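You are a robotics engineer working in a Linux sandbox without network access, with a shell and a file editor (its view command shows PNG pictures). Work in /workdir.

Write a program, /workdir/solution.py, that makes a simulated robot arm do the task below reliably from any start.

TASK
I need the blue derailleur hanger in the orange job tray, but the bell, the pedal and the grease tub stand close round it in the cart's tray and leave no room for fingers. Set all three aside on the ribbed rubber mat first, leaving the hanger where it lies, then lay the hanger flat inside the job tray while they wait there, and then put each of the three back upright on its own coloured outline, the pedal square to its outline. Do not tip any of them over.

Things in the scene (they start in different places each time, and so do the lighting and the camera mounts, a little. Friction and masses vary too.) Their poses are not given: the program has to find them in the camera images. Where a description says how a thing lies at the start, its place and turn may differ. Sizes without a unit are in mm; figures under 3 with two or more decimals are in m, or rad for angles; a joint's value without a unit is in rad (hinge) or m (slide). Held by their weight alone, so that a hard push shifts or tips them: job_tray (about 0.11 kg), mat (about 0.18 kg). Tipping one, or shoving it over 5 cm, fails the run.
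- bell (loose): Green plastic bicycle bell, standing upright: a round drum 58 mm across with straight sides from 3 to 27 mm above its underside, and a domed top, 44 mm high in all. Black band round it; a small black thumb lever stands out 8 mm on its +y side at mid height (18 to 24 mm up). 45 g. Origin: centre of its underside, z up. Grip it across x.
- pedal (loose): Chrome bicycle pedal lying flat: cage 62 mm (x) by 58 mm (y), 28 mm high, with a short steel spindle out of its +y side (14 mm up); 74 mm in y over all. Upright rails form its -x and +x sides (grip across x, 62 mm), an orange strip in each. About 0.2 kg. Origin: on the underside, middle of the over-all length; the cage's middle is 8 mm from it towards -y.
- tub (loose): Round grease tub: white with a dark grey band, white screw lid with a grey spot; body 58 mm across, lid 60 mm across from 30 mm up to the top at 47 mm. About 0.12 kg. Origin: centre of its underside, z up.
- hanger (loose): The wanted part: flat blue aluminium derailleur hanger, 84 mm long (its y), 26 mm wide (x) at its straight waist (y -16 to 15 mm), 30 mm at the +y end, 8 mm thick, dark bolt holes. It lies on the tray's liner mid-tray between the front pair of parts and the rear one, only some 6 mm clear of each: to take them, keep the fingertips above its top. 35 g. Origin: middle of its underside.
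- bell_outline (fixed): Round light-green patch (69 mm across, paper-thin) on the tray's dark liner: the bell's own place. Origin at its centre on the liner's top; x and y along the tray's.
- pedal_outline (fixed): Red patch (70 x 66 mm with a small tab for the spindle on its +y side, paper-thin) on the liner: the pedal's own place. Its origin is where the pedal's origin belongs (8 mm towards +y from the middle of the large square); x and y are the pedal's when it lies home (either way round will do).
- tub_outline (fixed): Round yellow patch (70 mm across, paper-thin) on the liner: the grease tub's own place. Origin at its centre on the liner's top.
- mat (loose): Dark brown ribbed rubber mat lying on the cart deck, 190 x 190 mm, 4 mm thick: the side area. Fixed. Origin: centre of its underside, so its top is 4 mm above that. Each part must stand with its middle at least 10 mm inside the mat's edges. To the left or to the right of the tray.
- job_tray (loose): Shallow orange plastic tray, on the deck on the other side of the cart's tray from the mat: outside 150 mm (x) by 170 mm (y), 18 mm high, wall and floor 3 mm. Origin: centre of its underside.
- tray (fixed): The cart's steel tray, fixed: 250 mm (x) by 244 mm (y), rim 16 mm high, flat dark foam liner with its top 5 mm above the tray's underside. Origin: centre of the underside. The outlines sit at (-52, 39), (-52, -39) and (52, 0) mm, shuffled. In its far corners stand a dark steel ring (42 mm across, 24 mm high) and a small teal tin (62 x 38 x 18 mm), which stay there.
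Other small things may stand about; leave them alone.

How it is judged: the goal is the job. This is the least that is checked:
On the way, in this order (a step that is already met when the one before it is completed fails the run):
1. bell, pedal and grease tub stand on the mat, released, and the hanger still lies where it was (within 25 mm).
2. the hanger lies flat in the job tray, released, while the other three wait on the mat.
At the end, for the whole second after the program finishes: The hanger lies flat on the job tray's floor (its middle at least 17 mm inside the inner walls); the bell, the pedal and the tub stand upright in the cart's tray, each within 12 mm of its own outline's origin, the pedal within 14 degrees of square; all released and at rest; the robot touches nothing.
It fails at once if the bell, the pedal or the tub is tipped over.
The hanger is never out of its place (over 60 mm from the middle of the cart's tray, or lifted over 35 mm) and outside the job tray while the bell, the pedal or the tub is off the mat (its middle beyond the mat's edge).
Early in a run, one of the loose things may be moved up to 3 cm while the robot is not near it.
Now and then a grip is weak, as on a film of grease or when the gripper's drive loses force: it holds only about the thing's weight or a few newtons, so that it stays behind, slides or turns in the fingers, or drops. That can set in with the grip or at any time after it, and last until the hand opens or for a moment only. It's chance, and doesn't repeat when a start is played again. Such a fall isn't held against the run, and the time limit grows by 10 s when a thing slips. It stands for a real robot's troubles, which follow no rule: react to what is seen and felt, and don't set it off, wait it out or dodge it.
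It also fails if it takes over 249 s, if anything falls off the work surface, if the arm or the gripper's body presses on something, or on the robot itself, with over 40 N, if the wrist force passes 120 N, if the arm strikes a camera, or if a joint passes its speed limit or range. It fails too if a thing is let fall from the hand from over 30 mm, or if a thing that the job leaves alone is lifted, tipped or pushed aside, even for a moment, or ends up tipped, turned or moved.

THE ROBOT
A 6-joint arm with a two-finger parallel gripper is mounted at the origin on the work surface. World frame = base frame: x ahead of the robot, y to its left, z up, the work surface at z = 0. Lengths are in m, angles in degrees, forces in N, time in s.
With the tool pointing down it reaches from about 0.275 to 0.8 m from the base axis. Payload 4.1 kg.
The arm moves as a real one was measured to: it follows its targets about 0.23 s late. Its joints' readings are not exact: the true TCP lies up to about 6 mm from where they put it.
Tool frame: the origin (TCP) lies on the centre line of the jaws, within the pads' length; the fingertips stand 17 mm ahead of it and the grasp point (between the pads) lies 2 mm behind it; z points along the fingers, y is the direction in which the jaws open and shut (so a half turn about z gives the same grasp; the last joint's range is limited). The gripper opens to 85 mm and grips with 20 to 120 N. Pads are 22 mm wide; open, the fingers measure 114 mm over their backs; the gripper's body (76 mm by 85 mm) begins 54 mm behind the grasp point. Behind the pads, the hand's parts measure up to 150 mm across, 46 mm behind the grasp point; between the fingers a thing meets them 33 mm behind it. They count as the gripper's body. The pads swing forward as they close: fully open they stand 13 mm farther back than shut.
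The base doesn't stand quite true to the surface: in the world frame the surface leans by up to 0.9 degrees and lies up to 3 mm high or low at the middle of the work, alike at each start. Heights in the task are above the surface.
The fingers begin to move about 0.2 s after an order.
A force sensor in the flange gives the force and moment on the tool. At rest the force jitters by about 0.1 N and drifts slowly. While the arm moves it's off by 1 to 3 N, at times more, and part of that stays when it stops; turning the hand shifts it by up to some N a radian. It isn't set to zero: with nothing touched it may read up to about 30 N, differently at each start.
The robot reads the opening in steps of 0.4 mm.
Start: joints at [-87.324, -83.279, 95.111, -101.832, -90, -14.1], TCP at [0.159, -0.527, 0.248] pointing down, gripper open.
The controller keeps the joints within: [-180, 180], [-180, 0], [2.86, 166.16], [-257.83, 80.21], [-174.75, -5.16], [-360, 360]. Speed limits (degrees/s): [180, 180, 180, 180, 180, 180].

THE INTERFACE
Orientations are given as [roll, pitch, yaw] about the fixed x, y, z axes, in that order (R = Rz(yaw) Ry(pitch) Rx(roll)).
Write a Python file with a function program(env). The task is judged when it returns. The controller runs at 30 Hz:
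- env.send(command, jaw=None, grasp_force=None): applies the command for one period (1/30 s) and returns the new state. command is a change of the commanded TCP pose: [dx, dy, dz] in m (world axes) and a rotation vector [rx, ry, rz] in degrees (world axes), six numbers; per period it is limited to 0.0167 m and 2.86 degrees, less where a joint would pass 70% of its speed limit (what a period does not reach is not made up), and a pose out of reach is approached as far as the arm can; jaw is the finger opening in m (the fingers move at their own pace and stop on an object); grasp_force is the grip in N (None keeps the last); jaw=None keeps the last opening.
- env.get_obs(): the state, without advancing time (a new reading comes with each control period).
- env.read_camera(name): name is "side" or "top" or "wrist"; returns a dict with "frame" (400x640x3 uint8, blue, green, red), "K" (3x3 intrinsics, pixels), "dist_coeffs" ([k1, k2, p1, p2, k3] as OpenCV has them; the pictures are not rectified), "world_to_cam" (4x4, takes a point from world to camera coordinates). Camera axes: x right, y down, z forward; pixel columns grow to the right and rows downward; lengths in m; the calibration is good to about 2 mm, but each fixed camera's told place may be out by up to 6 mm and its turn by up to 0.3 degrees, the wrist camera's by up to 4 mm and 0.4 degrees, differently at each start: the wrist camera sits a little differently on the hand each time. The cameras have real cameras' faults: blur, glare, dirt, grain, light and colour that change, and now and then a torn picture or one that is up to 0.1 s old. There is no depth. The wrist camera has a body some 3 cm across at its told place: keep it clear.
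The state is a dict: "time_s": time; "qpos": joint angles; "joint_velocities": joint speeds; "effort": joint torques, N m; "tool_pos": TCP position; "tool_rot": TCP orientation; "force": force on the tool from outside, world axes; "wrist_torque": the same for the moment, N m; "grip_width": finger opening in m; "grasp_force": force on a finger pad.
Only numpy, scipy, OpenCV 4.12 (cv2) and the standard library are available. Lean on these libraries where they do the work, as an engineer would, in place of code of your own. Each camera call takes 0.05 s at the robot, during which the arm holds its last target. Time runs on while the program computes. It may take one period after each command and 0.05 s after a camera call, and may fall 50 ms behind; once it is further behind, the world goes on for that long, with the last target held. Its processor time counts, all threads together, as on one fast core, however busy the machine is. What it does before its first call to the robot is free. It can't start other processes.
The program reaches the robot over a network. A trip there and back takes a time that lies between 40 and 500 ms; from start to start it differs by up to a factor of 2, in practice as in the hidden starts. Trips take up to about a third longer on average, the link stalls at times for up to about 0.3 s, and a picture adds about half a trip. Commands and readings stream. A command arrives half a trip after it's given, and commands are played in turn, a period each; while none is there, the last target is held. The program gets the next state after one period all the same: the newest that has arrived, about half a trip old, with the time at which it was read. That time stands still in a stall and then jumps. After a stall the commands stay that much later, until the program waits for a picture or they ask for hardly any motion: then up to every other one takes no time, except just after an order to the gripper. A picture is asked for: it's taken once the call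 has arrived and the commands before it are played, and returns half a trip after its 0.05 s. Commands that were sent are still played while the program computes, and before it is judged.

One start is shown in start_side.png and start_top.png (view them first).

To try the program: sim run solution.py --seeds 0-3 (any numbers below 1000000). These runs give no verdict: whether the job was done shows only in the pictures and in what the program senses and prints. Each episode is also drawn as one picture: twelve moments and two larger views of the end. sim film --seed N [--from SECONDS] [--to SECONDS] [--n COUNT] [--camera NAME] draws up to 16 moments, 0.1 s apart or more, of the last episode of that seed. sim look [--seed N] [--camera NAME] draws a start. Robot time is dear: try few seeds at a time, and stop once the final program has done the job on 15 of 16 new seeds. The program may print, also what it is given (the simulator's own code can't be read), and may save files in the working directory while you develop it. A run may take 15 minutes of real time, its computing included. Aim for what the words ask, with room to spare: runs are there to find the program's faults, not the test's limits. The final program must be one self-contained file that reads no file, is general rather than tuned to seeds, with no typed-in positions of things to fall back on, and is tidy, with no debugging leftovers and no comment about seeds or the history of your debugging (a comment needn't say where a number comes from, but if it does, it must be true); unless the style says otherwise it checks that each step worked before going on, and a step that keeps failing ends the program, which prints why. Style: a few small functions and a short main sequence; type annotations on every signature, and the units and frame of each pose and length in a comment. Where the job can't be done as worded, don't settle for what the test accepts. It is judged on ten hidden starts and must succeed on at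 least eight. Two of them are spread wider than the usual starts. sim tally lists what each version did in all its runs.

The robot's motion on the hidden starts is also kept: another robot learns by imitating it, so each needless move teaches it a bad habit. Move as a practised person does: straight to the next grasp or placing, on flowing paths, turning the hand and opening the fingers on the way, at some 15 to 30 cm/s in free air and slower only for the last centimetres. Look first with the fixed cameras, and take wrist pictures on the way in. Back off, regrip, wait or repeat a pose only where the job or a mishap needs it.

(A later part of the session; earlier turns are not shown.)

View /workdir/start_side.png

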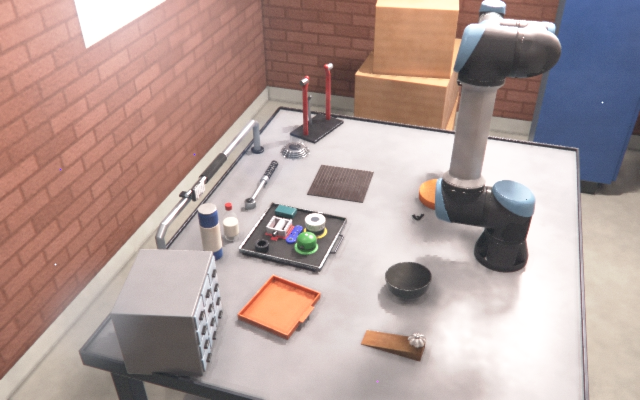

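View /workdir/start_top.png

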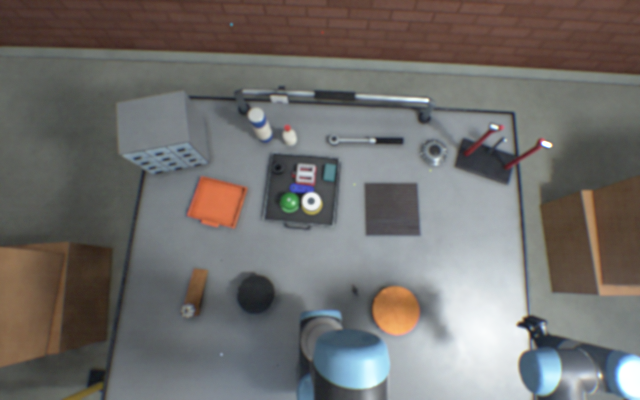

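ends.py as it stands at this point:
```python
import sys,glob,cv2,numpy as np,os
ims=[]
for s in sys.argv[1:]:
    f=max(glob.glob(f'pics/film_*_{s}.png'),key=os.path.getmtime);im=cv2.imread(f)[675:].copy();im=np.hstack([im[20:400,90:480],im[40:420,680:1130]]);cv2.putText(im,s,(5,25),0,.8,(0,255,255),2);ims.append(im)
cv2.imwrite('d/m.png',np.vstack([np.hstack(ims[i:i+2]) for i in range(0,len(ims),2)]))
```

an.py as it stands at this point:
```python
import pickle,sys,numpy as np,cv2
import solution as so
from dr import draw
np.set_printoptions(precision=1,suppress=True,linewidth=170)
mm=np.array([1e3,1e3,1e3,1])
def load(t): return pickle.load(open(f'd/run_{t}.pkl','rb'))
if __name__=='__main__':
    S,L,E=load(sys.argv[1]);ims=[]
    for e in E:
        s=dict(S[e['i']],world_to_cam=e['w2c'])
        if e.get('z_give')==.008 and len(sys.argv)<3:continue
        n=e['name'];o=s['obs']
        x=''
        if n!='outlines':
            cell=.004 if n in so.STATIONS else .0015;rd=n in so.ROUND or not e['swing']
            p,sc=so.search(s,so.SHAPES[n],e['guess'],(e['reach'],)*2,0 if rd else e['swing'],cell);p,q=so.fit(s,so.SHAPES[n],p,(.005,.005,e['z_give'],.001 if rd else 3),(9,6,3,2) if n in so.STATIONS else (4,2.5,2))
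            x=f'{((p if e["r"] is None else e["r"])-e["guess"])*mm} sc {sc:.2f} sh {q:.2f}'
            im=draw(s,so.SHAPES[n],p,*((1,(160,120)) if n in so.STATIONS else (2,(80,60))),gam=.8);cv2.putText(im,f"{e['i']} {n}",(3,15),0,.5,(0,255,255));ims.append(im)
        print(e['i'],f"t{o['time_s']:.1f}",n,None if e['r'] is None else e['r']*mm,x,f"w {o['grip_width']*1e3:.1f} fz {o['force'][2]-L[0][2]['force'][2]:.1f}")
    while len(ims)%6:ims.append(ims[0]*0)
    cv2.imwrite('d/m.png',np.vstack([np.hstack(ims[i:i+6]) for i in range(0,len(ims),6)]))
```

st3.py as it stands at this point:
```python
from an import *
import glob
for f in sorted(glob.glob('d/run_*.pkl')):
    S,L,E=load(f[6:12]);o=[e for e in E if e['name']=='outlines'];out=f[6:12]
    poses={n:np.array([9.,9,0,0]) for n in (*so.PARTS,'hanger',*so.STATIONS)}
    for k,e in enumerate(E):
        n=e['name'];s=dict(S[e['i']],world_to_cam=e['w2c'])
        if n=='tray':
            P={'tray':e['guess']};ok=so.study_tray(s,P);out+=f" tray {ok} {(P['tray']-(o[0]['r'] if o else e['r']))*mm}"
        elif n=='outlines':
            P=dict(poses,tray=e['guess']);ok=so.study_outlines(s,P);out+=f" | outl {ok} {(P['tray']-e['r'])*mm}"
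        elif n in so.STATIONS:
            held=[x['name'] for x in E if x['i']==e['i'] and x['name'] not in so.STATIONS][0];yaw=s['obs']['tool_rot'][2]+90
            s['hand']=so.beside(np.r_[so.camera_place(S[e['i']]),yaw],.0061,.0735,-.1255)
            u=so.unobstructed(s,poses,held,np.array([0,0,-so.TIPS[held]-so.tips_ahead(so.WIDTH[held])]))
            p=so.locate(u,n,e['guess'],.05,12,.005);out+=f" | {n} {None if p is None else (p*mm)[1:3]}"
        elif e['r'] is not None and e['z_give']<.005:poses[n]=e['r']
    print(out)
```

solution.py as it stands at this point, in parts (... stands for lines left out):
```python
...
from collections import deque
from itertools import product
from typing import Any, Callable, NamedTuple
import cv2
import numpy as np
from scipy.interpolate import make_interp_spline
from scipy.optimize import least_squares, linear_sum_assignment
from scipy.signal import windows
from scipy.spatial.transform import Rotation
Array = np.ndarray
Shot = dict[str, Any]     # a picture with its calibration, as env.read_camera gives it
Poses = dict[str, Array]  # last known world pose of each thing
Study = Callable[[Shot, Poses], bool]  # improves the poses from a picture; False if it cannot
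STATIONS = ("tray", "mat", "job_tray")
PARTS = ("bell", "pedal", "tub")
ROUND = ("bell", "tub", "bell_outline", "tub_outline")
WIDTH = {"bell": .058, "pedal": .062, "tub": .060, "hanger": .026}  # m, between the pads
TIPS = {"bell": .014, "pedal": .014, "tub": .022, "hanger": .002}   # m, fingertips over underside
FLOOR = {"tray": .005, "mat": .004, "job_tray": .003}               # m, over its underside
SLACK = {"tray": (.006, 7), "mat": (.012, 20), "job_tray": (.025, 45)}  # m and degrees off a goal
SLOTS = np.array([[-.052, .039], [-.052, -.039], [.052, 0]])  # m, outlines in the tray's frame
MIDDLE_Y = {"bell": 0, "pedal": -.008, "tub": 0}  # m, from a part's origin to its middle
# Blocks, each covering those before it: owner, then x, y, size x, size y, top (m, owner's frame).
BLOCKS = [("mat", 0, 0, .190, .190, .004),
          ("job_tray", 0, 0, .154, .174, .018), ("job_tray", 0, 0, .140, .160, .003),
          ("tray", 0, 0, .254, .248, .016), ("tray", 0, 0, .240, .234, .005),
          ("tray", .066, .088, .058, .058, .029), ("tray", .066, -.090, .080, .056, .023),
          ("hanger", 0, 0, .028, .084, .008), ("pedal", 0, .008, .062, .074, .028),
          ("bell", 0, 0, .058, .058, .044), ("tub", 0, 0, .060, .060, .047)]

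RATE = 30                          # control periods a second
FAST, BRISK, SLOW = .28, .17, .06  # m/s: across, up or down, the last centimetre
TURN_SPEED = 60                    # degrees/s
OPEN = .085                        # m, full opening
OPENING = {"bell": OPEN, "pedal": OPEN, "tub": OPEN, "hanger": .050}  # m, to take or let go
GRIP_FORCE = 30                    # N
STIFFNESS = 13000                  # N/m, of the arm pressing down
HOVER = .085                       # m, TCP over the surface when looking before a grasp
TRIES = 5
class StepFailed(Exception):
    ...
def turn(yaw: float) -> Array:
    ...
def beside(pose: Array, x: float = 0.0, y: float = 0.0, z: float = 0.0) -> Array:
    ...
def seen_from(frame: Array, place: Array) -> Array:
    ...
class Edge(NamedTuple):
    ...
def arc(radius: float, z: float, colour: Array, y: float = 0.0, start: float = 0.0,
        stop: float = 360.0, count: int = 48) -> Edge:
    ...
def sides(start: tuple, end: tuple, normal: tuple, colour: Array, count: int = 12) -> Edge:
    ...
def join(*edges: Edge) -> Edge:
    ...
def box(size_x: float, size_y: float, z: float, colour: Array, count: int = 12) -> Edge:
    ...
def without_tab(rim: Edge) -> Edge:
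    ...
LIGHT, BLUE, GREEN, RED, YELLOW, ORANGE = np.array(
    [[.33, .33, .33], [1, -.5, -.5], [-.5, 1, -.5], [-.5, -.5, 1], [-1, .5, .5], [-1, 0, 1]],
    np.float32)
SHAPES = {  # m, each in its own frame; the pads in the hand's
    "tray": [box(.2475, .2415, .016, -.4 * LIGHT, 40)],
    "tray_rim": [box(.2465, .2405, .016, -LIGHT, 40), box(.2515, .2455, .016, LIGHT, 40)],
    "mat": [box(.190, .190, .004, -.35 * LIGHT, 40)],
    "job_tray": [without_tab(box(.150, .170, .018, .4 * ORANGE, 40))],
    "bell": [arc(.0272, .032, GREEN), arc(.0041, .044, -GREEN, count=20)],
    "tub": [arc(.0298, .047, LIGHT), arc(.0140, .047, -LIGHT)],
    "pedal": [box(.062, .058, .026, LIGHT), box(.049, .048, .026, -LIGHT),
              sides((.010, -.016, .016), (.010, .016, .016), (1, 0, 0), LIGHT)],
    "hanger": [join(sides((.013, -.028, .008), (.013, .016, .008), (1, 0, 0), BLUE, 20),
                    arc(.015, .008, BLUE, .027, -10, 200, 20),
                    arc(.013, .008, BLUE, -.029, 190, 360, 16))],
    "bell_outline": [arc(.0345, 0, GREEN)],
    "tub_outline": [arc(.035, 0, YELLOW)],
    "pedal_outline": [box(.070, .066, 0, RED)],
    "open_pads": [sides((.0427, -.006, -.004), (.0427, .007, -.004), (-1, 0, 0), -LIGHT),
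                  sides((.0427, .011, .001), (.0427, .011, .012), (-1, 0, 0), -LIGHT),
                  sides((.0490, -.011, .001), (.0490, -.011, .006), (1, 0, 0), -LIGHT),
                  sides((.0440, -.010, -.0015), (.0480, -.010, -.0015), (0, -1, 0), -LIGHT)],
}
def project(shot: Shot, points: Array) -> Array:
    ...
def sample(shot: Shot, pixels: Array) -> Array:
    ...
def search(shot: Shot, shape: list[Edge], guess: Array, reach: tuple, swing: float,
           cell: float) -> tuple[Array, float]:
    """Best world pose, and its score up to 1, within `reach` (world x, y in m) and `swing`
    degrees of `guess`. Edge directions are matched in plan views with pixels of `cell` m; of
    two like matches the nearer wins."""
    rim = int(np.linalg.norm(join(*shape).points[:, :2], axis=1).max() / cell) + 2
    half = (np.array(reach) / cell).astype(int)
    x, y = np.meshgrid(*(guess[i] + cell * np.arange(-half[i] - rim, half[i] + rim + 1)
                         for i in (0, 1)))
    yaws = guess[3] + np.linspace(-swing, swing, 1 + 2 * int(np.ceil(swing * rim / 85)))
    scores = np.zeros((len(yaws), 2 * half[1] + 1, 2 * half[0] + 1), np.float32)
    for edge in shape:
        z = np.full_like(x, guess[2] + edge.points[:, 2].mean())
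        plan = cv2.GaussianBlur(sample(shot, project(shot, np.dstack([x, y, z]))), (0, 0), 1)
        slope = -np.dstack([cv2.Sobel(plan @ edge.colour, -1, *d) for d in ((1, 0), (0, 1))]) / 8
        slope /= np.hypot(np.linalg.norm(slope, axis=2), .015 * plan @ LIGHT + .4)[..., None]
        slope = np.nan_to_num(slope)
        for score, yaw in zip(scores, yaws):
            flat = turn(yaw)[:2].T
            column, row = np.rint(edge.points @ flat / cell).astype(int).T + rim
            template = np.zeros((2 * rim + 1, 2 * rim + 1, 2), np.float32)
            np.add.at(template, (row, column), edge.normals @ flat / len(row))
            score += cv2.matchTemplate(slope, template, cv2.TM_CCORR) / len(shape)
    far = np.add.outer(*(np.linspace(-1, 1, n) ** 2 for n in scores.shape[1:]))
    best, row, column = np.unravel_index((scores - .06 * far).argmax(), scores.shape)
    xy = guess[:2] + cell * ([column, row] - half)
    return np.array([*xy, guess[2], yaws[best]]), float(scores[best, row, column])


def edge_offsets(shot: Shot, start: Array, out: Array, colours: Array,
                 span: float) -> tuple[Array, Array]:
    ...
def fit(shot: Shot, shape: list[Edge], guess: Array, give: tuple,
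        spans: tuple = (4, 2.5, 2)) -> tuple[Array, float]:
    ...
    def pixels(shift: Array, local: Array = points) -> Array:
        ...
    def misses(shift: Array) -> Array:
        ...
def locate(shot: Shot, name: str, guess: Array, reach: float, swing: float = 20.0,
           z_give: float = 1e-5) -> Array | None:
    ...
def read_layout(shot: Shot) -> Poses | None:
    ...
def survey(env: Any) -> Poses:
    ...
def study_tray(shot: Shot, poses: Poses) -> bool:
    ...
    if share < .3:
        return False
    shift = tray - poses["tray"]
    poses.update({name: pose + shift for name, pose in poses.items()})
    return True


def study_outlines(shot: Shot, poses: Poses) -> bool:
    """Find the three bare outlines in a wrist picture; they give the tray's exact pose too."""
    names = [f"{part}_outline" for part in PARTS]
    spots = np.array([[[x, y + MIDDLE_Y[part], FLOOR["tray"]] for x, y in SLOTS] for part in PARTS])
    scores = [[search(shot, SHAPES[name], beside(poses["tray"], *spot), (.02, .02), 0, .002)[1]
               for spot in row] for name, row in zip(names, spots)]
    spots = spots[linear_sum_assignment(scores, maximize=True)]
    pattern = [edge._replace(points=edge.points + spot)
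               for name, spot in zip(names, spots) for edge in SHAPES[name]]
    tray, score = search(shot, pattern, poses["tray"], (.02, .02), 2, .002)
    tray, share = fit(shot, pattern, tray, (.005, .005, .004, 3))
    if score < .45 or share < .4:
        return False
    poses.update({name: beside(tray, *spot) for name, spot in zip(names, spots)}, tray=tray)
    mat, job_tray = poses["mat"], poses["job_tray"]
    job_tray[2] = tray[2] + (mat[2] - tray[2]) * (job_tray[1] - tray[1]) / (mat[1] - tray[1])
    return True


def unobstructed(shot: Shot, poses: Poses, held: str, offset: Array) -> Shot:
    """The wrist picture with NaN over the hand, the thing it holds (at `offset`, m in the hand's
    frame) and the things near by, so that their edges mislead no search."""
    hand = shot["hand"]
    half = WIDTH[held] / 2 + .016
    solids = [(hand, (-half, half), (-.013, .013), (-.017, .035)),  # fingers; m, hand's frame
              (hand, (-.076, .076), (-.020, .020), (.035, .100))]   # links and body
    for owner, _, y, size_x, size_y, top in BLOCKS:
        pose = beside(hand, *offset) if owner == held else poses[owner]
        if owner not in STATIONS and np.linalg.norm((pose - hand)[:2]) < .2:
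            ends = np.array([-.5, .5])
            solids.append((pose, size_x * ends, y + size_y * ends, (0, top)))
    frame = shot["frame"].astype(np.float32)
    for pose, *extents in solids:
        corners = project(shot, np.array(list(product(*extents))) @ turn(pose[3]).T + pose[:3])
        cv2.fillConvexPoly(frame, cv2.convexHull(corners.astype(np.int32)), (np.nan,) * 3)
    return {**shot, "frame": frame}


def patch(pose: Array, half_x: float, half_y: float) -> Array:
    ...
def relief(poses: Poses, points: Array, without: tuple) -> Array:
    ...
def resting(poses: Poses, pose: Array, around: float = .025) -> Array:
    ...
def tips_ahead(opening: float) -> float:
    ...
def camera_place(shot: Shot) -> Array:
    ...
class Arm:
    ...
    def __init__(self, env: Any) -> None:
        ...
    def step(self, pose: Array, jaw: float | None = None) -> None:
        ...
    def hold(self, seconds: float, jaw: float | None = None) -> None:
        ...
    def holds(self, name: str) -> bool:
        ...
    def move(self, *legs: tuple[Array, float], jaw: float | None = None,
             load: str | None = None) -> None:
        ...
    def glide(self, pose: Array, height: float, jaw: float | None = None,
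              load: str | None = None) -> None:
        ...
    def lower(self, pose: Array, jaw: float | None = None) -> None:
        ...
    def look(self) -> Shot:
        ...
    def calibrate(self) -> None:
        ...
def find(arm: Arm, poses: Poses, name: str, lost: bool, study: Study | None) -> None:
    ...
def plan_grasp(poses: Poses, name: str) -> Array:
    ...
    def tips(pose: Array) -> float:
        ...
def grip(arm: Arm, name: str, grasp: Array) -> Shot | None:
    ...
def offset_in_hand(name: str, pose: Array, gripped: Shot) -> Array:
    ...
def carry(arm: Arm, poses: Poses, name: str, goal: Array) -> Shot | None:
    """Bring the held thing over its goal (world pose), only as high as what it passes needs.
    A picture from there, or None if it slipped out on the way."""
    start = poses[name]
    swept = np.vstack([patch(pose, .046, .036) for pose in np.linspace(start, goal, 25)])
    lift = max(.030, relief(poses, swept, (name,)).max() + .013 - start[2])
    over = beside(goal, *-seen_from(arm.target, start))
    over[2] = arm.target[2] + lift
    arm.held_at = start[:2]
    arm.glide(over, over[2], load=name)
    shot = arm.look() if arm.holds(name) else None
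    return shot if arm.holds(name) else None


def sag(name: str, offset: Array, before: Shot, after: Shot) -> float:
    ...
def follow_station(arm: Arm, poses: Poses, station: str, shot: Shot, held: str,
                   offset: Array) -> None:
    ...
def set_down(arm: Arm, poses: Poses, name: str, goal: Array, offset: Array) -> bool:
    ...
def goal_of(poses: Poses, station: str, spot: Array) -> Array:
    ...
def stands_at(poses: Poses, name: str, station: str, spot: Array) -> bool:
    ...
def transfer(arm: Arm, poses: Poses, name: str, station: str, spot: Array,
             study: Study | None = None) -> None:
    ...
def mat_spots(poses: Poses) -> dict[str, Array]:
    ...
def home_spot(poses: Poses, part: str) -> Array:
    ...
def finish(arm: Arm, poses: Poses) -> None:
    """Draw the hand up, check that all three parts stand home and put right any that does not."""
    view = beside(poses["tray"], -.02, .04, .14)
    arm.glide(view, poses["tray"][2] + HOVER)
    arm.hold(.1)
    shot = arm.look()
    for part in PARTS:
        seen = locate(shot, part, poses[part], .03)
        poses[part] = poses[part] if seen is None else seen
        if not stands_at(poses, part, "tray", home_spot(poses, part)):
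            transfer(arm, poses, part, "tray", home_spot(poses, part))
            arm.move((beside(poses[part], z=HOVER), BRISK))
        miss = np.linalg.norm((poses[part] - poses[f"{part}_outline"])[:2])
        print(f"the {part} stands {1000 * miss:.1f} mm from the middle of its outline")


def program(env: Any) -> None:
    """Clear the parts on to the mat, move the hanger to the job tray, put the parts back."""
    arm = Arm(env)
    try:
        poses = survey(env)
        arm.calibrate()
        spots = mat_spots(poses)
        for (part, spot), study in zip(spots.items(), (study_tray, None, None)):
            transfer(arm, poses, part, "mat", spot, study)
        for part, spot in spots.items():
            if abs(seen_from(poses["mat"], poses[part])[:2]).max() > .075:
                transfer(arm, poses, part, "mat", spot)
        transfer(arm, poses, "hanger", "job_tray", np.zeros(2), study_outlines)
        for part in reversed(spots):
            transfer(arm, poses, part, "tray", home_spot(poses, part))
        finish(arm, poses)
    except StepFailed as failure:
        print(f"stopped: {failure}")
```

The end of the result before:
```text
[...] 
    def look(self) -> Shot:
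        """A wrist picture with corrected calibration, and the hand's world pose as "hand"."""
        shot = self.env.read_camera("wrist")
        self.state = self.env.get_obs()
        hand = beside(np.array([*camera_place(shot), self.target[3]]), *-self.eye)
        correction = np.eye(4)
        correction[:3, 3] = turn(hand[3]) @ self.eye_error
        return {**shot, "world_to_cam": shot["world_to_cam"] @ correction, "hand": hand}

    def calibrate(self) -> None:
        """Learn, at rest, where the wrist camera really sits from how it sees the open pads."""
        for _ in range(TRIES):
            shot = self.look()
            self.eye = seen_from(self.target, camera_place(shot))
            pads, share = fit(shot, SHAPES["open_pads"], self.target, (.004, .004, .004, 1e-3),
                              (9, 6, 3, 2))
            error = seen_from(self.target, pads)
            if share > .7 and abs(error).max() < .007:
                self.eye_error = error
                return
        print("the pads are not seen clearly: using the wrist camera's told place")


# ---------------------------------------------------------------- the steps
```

```bash
cd /workdir; cp solution.py d/before.py; python3 - <<'E'
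import ast
s=open('solution.py').read()
def rep(a,b):
    global s
    assert s.count(a)==1,(s.count(a),a); s=s.replace(a,b)
rep('''          ("job_tray", 0, 0, .154, .174, .018), ("job_tray", 0, 0, .140, .160, .003),
          ("tray", 0, 0, .254, .248, .016), ("tray", 0, 0, .240, .234, .005),
          ("tray", .066, .088, .058, .058, .029), ("tray", .066, -.090, .080, .056, .023),
''','''          ("job_tray", 0, 0, .154, .174, .018), ("job_tray", 0, 0, .140, .160, .003),  # wall, floor
          ("tray", 0, 0, .254, .248, .016), ("tray", 0, 0, .240, .234, .005),          # rim, liner
          ("tray", .066, .088, .058, .058, .029),   # the corner to keep clear of for the ring
          ("tray", .066, -.090, .080, .056, .023),  # and the one for the tin
''')
rep("swing * rim / 85)))\n","swing * rim / 85)))\n")
rep('''    yaws = guess[3]''','''    # Each step in yaw moves the outermost edge by up to about 1.5 pixels.
    yaws = guess[3]''')
rep('''        slope /= np.hypot(''','''        # Bold edges all count alike, whatever the light; faint ones count less.
        slope /= np.hypot(''')
rep('''    job_tray[2] = tray[2]''','''    # The deck leans: carry its slope from the mat through the tray on to the job tray.
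    job_tray[2] = tray[2]''')
rep('''    half = WIDTH[held] / 2 + .016
''','''    half = WIDTH[held] / 2 + .016  # m, from the hand's middle to a finger's back
''')
rep('''    over = beside(goal, *-seen_from(arm.target, start))
''','''    over = beside(goal, *-seen_from(arm.target, start))  # the hand's world pose above the goal
''')
rep('''    view = beside(poses["tray"], -.02, .04, .14)
''','''    view = beside(poses["tray"], -.02, .04, .14)  # world pose where the fingers hide no part
''')
rep(""".max() > .075:
""",""".max() > .075:  # m: near an edge
""")
open('solution.py','w').write(s)
print('same code:',ast.dump(ast.parse(s))==ast.dump(ast.parse(open('d/before.py').read())))
E
awk 'length>100{print FILENAME": "FNR}' solution.py; sim run solution.py --seeds 204-207 | grep -v drawn; sim run solution.py --seeds 208-211 | grep -v drawn; python3 ends.py 204 205 206 207 208 209 210 211
```

View /workdir/d/m.png

```text
same code: True
seed 204: ran (62.53 s, 0.68 s of it while the program computed)
  peaks (forces smoothed over 0.04 s; joint_speed as a share of its limit): {'wrist_N': 10.61, 'joint_speed': 0.25}
  printed:
    the bell stands 0.6 mm from the middle of its outline
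    the pedal stands 1.5 mm from the middle of its outline
    the tub stands 1.4 mm from the middle of its outline
seed 205: ran (67.73 s, 0.62 s of it while the program computed)
  peaks (forces smoothed over 0.04 s; joint_speed as a share of its limit): {'wrist_N': 10.88, 'joint_speed': 0.25}
  printed:
    the pedal slid 7 mm in the fingers
    the hanger slipped out
    the bell stands 0.4 mm from the middle of its outline
    the pedal stands 0.8 mm from the middle of its outline
    the tub stands 0.5 mm from the middle of its outline
seed 206: ran (66.05 s, 0.75 s of it while the program computed)
  peaks (forces smoothed over 0.04 s; joint_speed as a share of its limit): {'wrist_N': 12.71, 'joint_speed': 0.24}
  printed:
    the grip on the pedal is weak
    the bell stands 0.7 mm from the middle of its outline
    the pedal stands 0.8 mm from the middle of its outline
    the tub stands 0.4 mm from the middle of its outline
seed 207: ran (64.51 s, 0.64 s of it while the program computed)
  peaks (forces smoothed over 0.04 s; joint_speed as a share of its limit): {'wrist_N': 15.61, 'joint_speed': 0.24}
  printed:
    the bell stands 1.2 mm from the middle of its outline
    the pedal stands 1.0 mm from the middle of its outline
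    the tub stands 0.7 mm from the middle of its outline
4 run
seed 208: ran (66.13 s, 0.44 s of it while the program computed)
  peaks (forces smoothed over 0.04 s; joint_speed as a share of its limit): {'wrist_N': 12.58, 'joint_speed': 0.27}
  printed:
    the bell stands 2.7 mm from the middle of its outline
    the pedal stands 0.9 mm from the middle of its outline
    the tub stands 0.5 mm from the middle of its outline
seed 209: ran (63.78 s, 0.72 s of it while the program computed)
  peaks (forces smoothed over 0.04 s; joint_speed as a share of its limit): {'wrist_N': 11.21, 'joint_speed': 0.25}
  printed:
    the bell stands 0.6 mm from the middle of its outline
    the pedal stands 0.9 mm from the middle of its outline
    the tub stands 0.2 mm from the middle of its outline
seed 210: ran (70.31 s, 0.51 s of it while the program computed)
  peaks (forces smoothed over 0.04 s; joint_speed as a share of its limit): {'wrist_N': 17.32, 'joint_speed': 0.23}
  printed:
    the grip on the bell is weak
    the bell stands 1.4 mm from the middle of its outline
    the pedal stands 1.2 mm from the middle of its outline
    the tub stands 1.0 mm from the middle of its outline
seed 211: ran (68.9 s, 0.52 s of it while the program computed)
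  peaks (forces smoothed over 0.04 s; joint_speed as a share of its limit): {'wrist_N': 13.21, 'joint_speed': 0.25}
  printed:
    the grip on the hanger is weak
    the grip on the pedal is weak
    the bell stands 0.7 mm from the middle of its outline
    the pedal stands 0.5 mm from the middle of its outline
    the tub stands 0.3 mm from the middle of its outline
4 run
```

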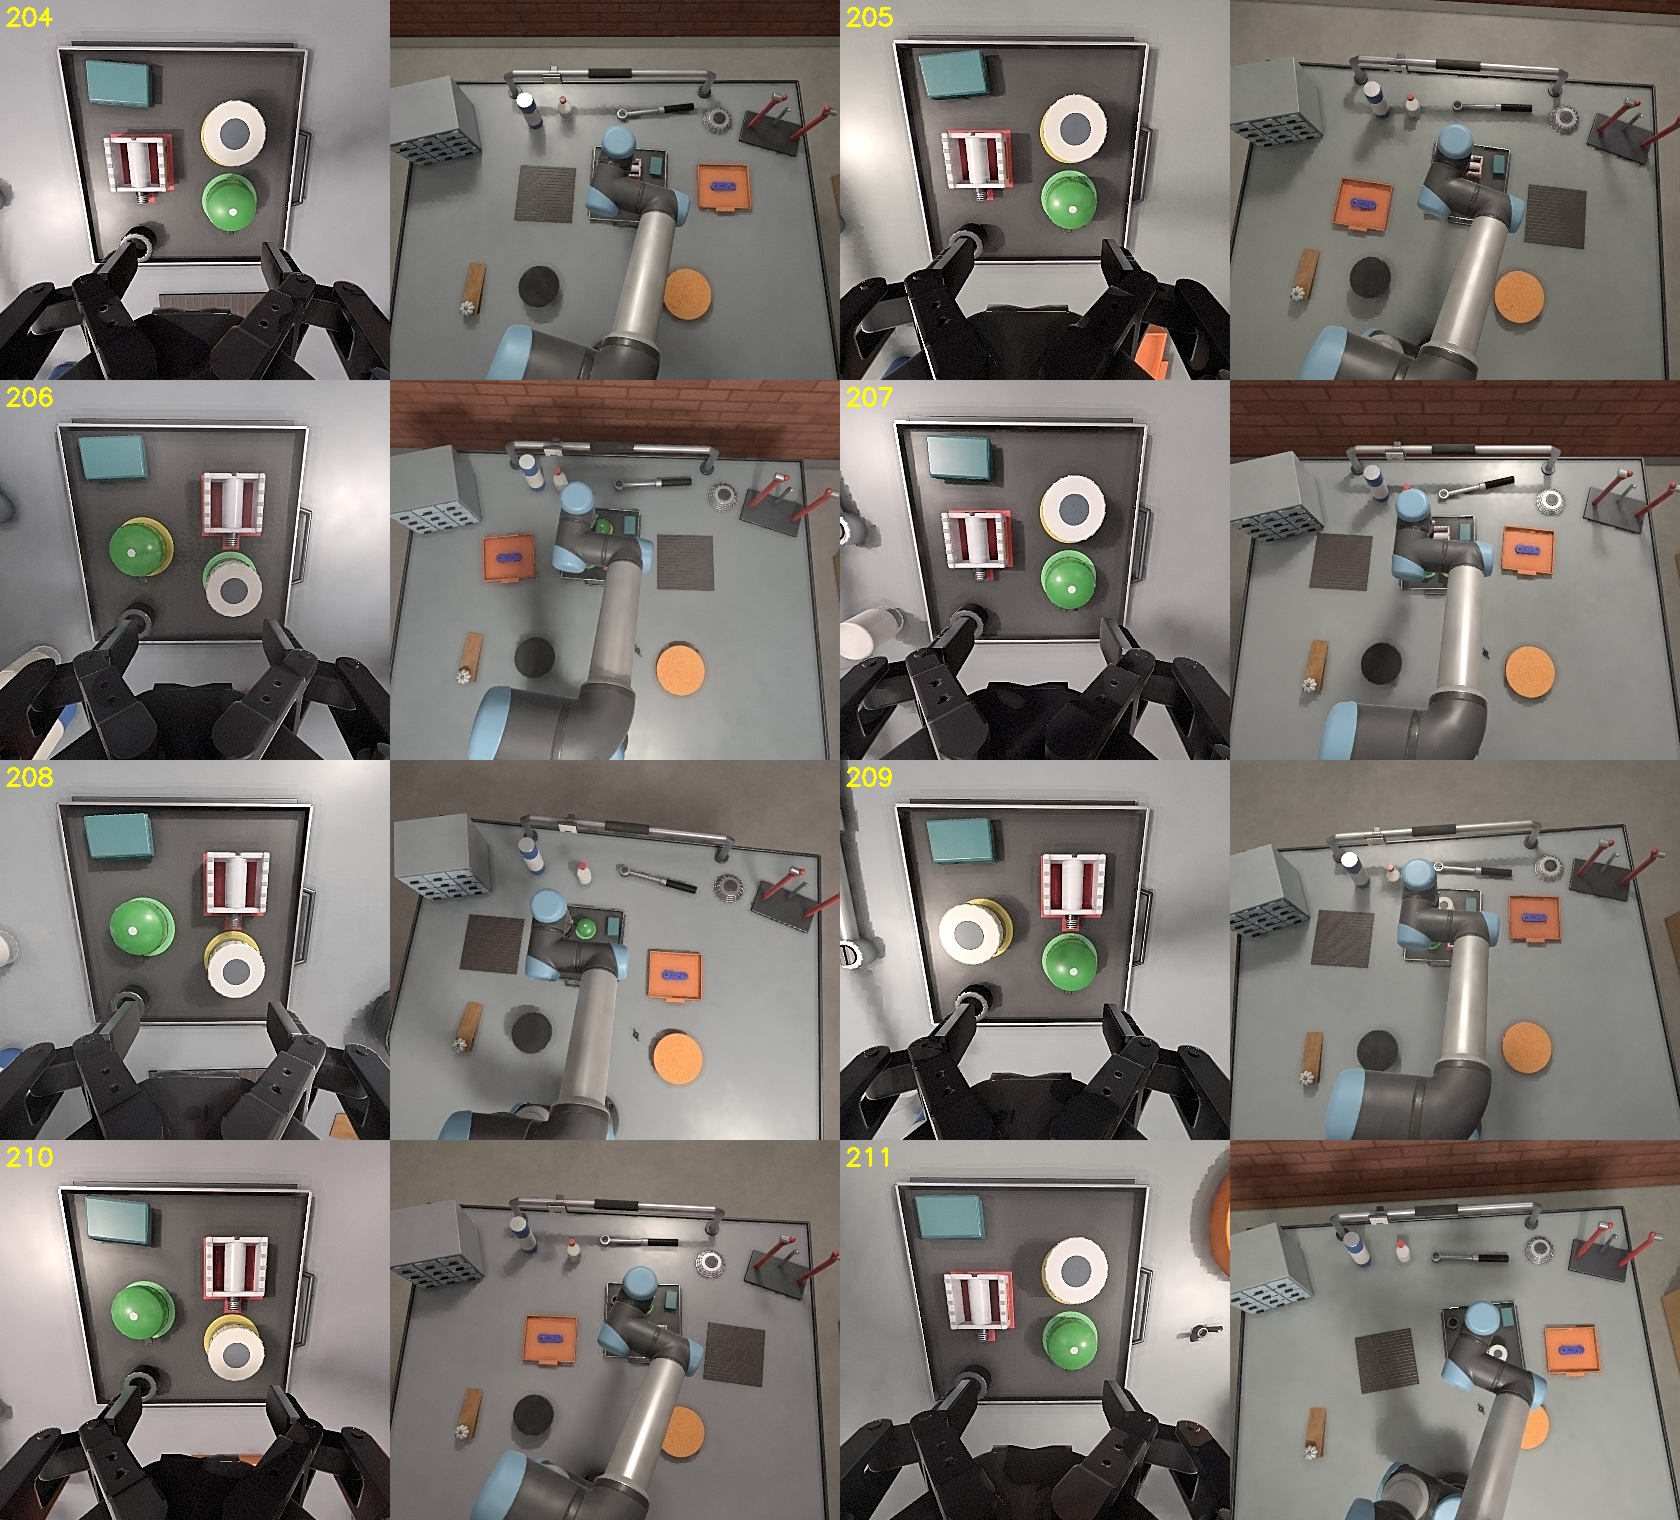

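```bash
cd /workdir; python3 - <<'E'
s=open('solution.py').read()
a=s.index('    names = [f"{part}_outline"');b=s.index("    pattern = [")
s=s[:a]+'''    parts = ("bell", "tub", "pedal")  # green, yellow and red outline: by rising redness
    names = [f"{part}_outline" for part in parts]
    slots = sorted(SLOTS, key=lambda slot: redness(shot, beside(poses["tray"], *slot, FLOOR["tray"])))
    spots = [(x, y + MIDDLE_Y[part], FLOOR["tray"]) for part, (x, y) in zip(parts, slots)]
'''+s[b:]
s=s.replace('''    slots = sorted(SLOTS, key=lambda slot: redness(shot, beside(poses["tray"], *slot, FLOOR["tray"])))
''','''    liner = beside(poses["tray"], z=FLOOR["tray"])
    slots = sorted(SLOTS, key=lambda slot: redness(shot, beside(liner, *slot)))
''')
s=s.replace('''def study_outlines(''','''def redness(shot: Shot, outline: Array) -> float:
    """Red less green, over their sum, on the camera's side of the outline at a world pose."""
    points = patch(beside(outline, y=-.012), .012, .012)
    pixels = project(shot, np.c_[points, np.full(len(points), outline[2])])
    _, green, red = sample(shot, pixels[None]).mean((0, 1))
    return float((red - green) / (red + green + 1))


def study_outlines(''')
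open('solution.py','w').write(s)
E
cat > st5.py <<'E'
from an import *
import glob
for f in sorted(glob.glob('d/run_*.pkl')):
    S,L,E=load(f[6:12])
    for e in E:
        if e['name']=='outlines':
            s=dict(S[e['i']],world_to_cam=e['w2c']);P=dict(tray=e['guess'],mat=np.array([.5,.4,0,0]),job_tray=np.array([.5,-.4,0,0]));ok=so.study_outlines(s,P)
            first={n:[x['r'] for x in E if x['name']==n and x['r'] is not None][0] for n in so.PARTS}
            print(f[6:12],ok,sorted(round(so.redness(s,so.beside(e['guess'],*k,.005)),2) for k in so.SLOTS),[round(1e3*np.linalg.norm((P[n+'_outline']-first[n])[:2])) for n in so.PARTS])
E
python3 st5.py; sim film --seed 207 --from 24 --to 29 --n 4 --camera top;  sim film --seed 207 --from 24 --to 29 --n 4 --camera wrist; sim film --seed 207 --from 24 --to 29 --n 4 --camera side
```

```text
461331 True [-0.22, 0.01, 0.38] [3, 3, 2]
473962 True [-0.2, 0.04, 0.42] [1, 2, 2]
496056 True [-0.15, 0.08, 0.39] [2, 1, 1]
604382 True [-0.12, 0.0, 0.29] [1, 2, 2]
624385 True [-0.18, 0.03, 0.37] [3, 2, 0]
629331 True [-0.22, 0.01, 0.37] [1, 0, 4]
858070 True [-0.23, 0.03, 0.37] [2, 1, 1]
922577 True [-0.23, 0.01, 0.38] [0, 0, 2]
picture: /workdir/pics/part_1_207.png
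picture: /workdir/pics/part_2_207.png
picture: /workdir/pics/part_3_207.png
```

View /workdir/pics/part_1_207.png

View /workdir/pics/part_3_207.png

View /workdir/pics/part_2_207.png

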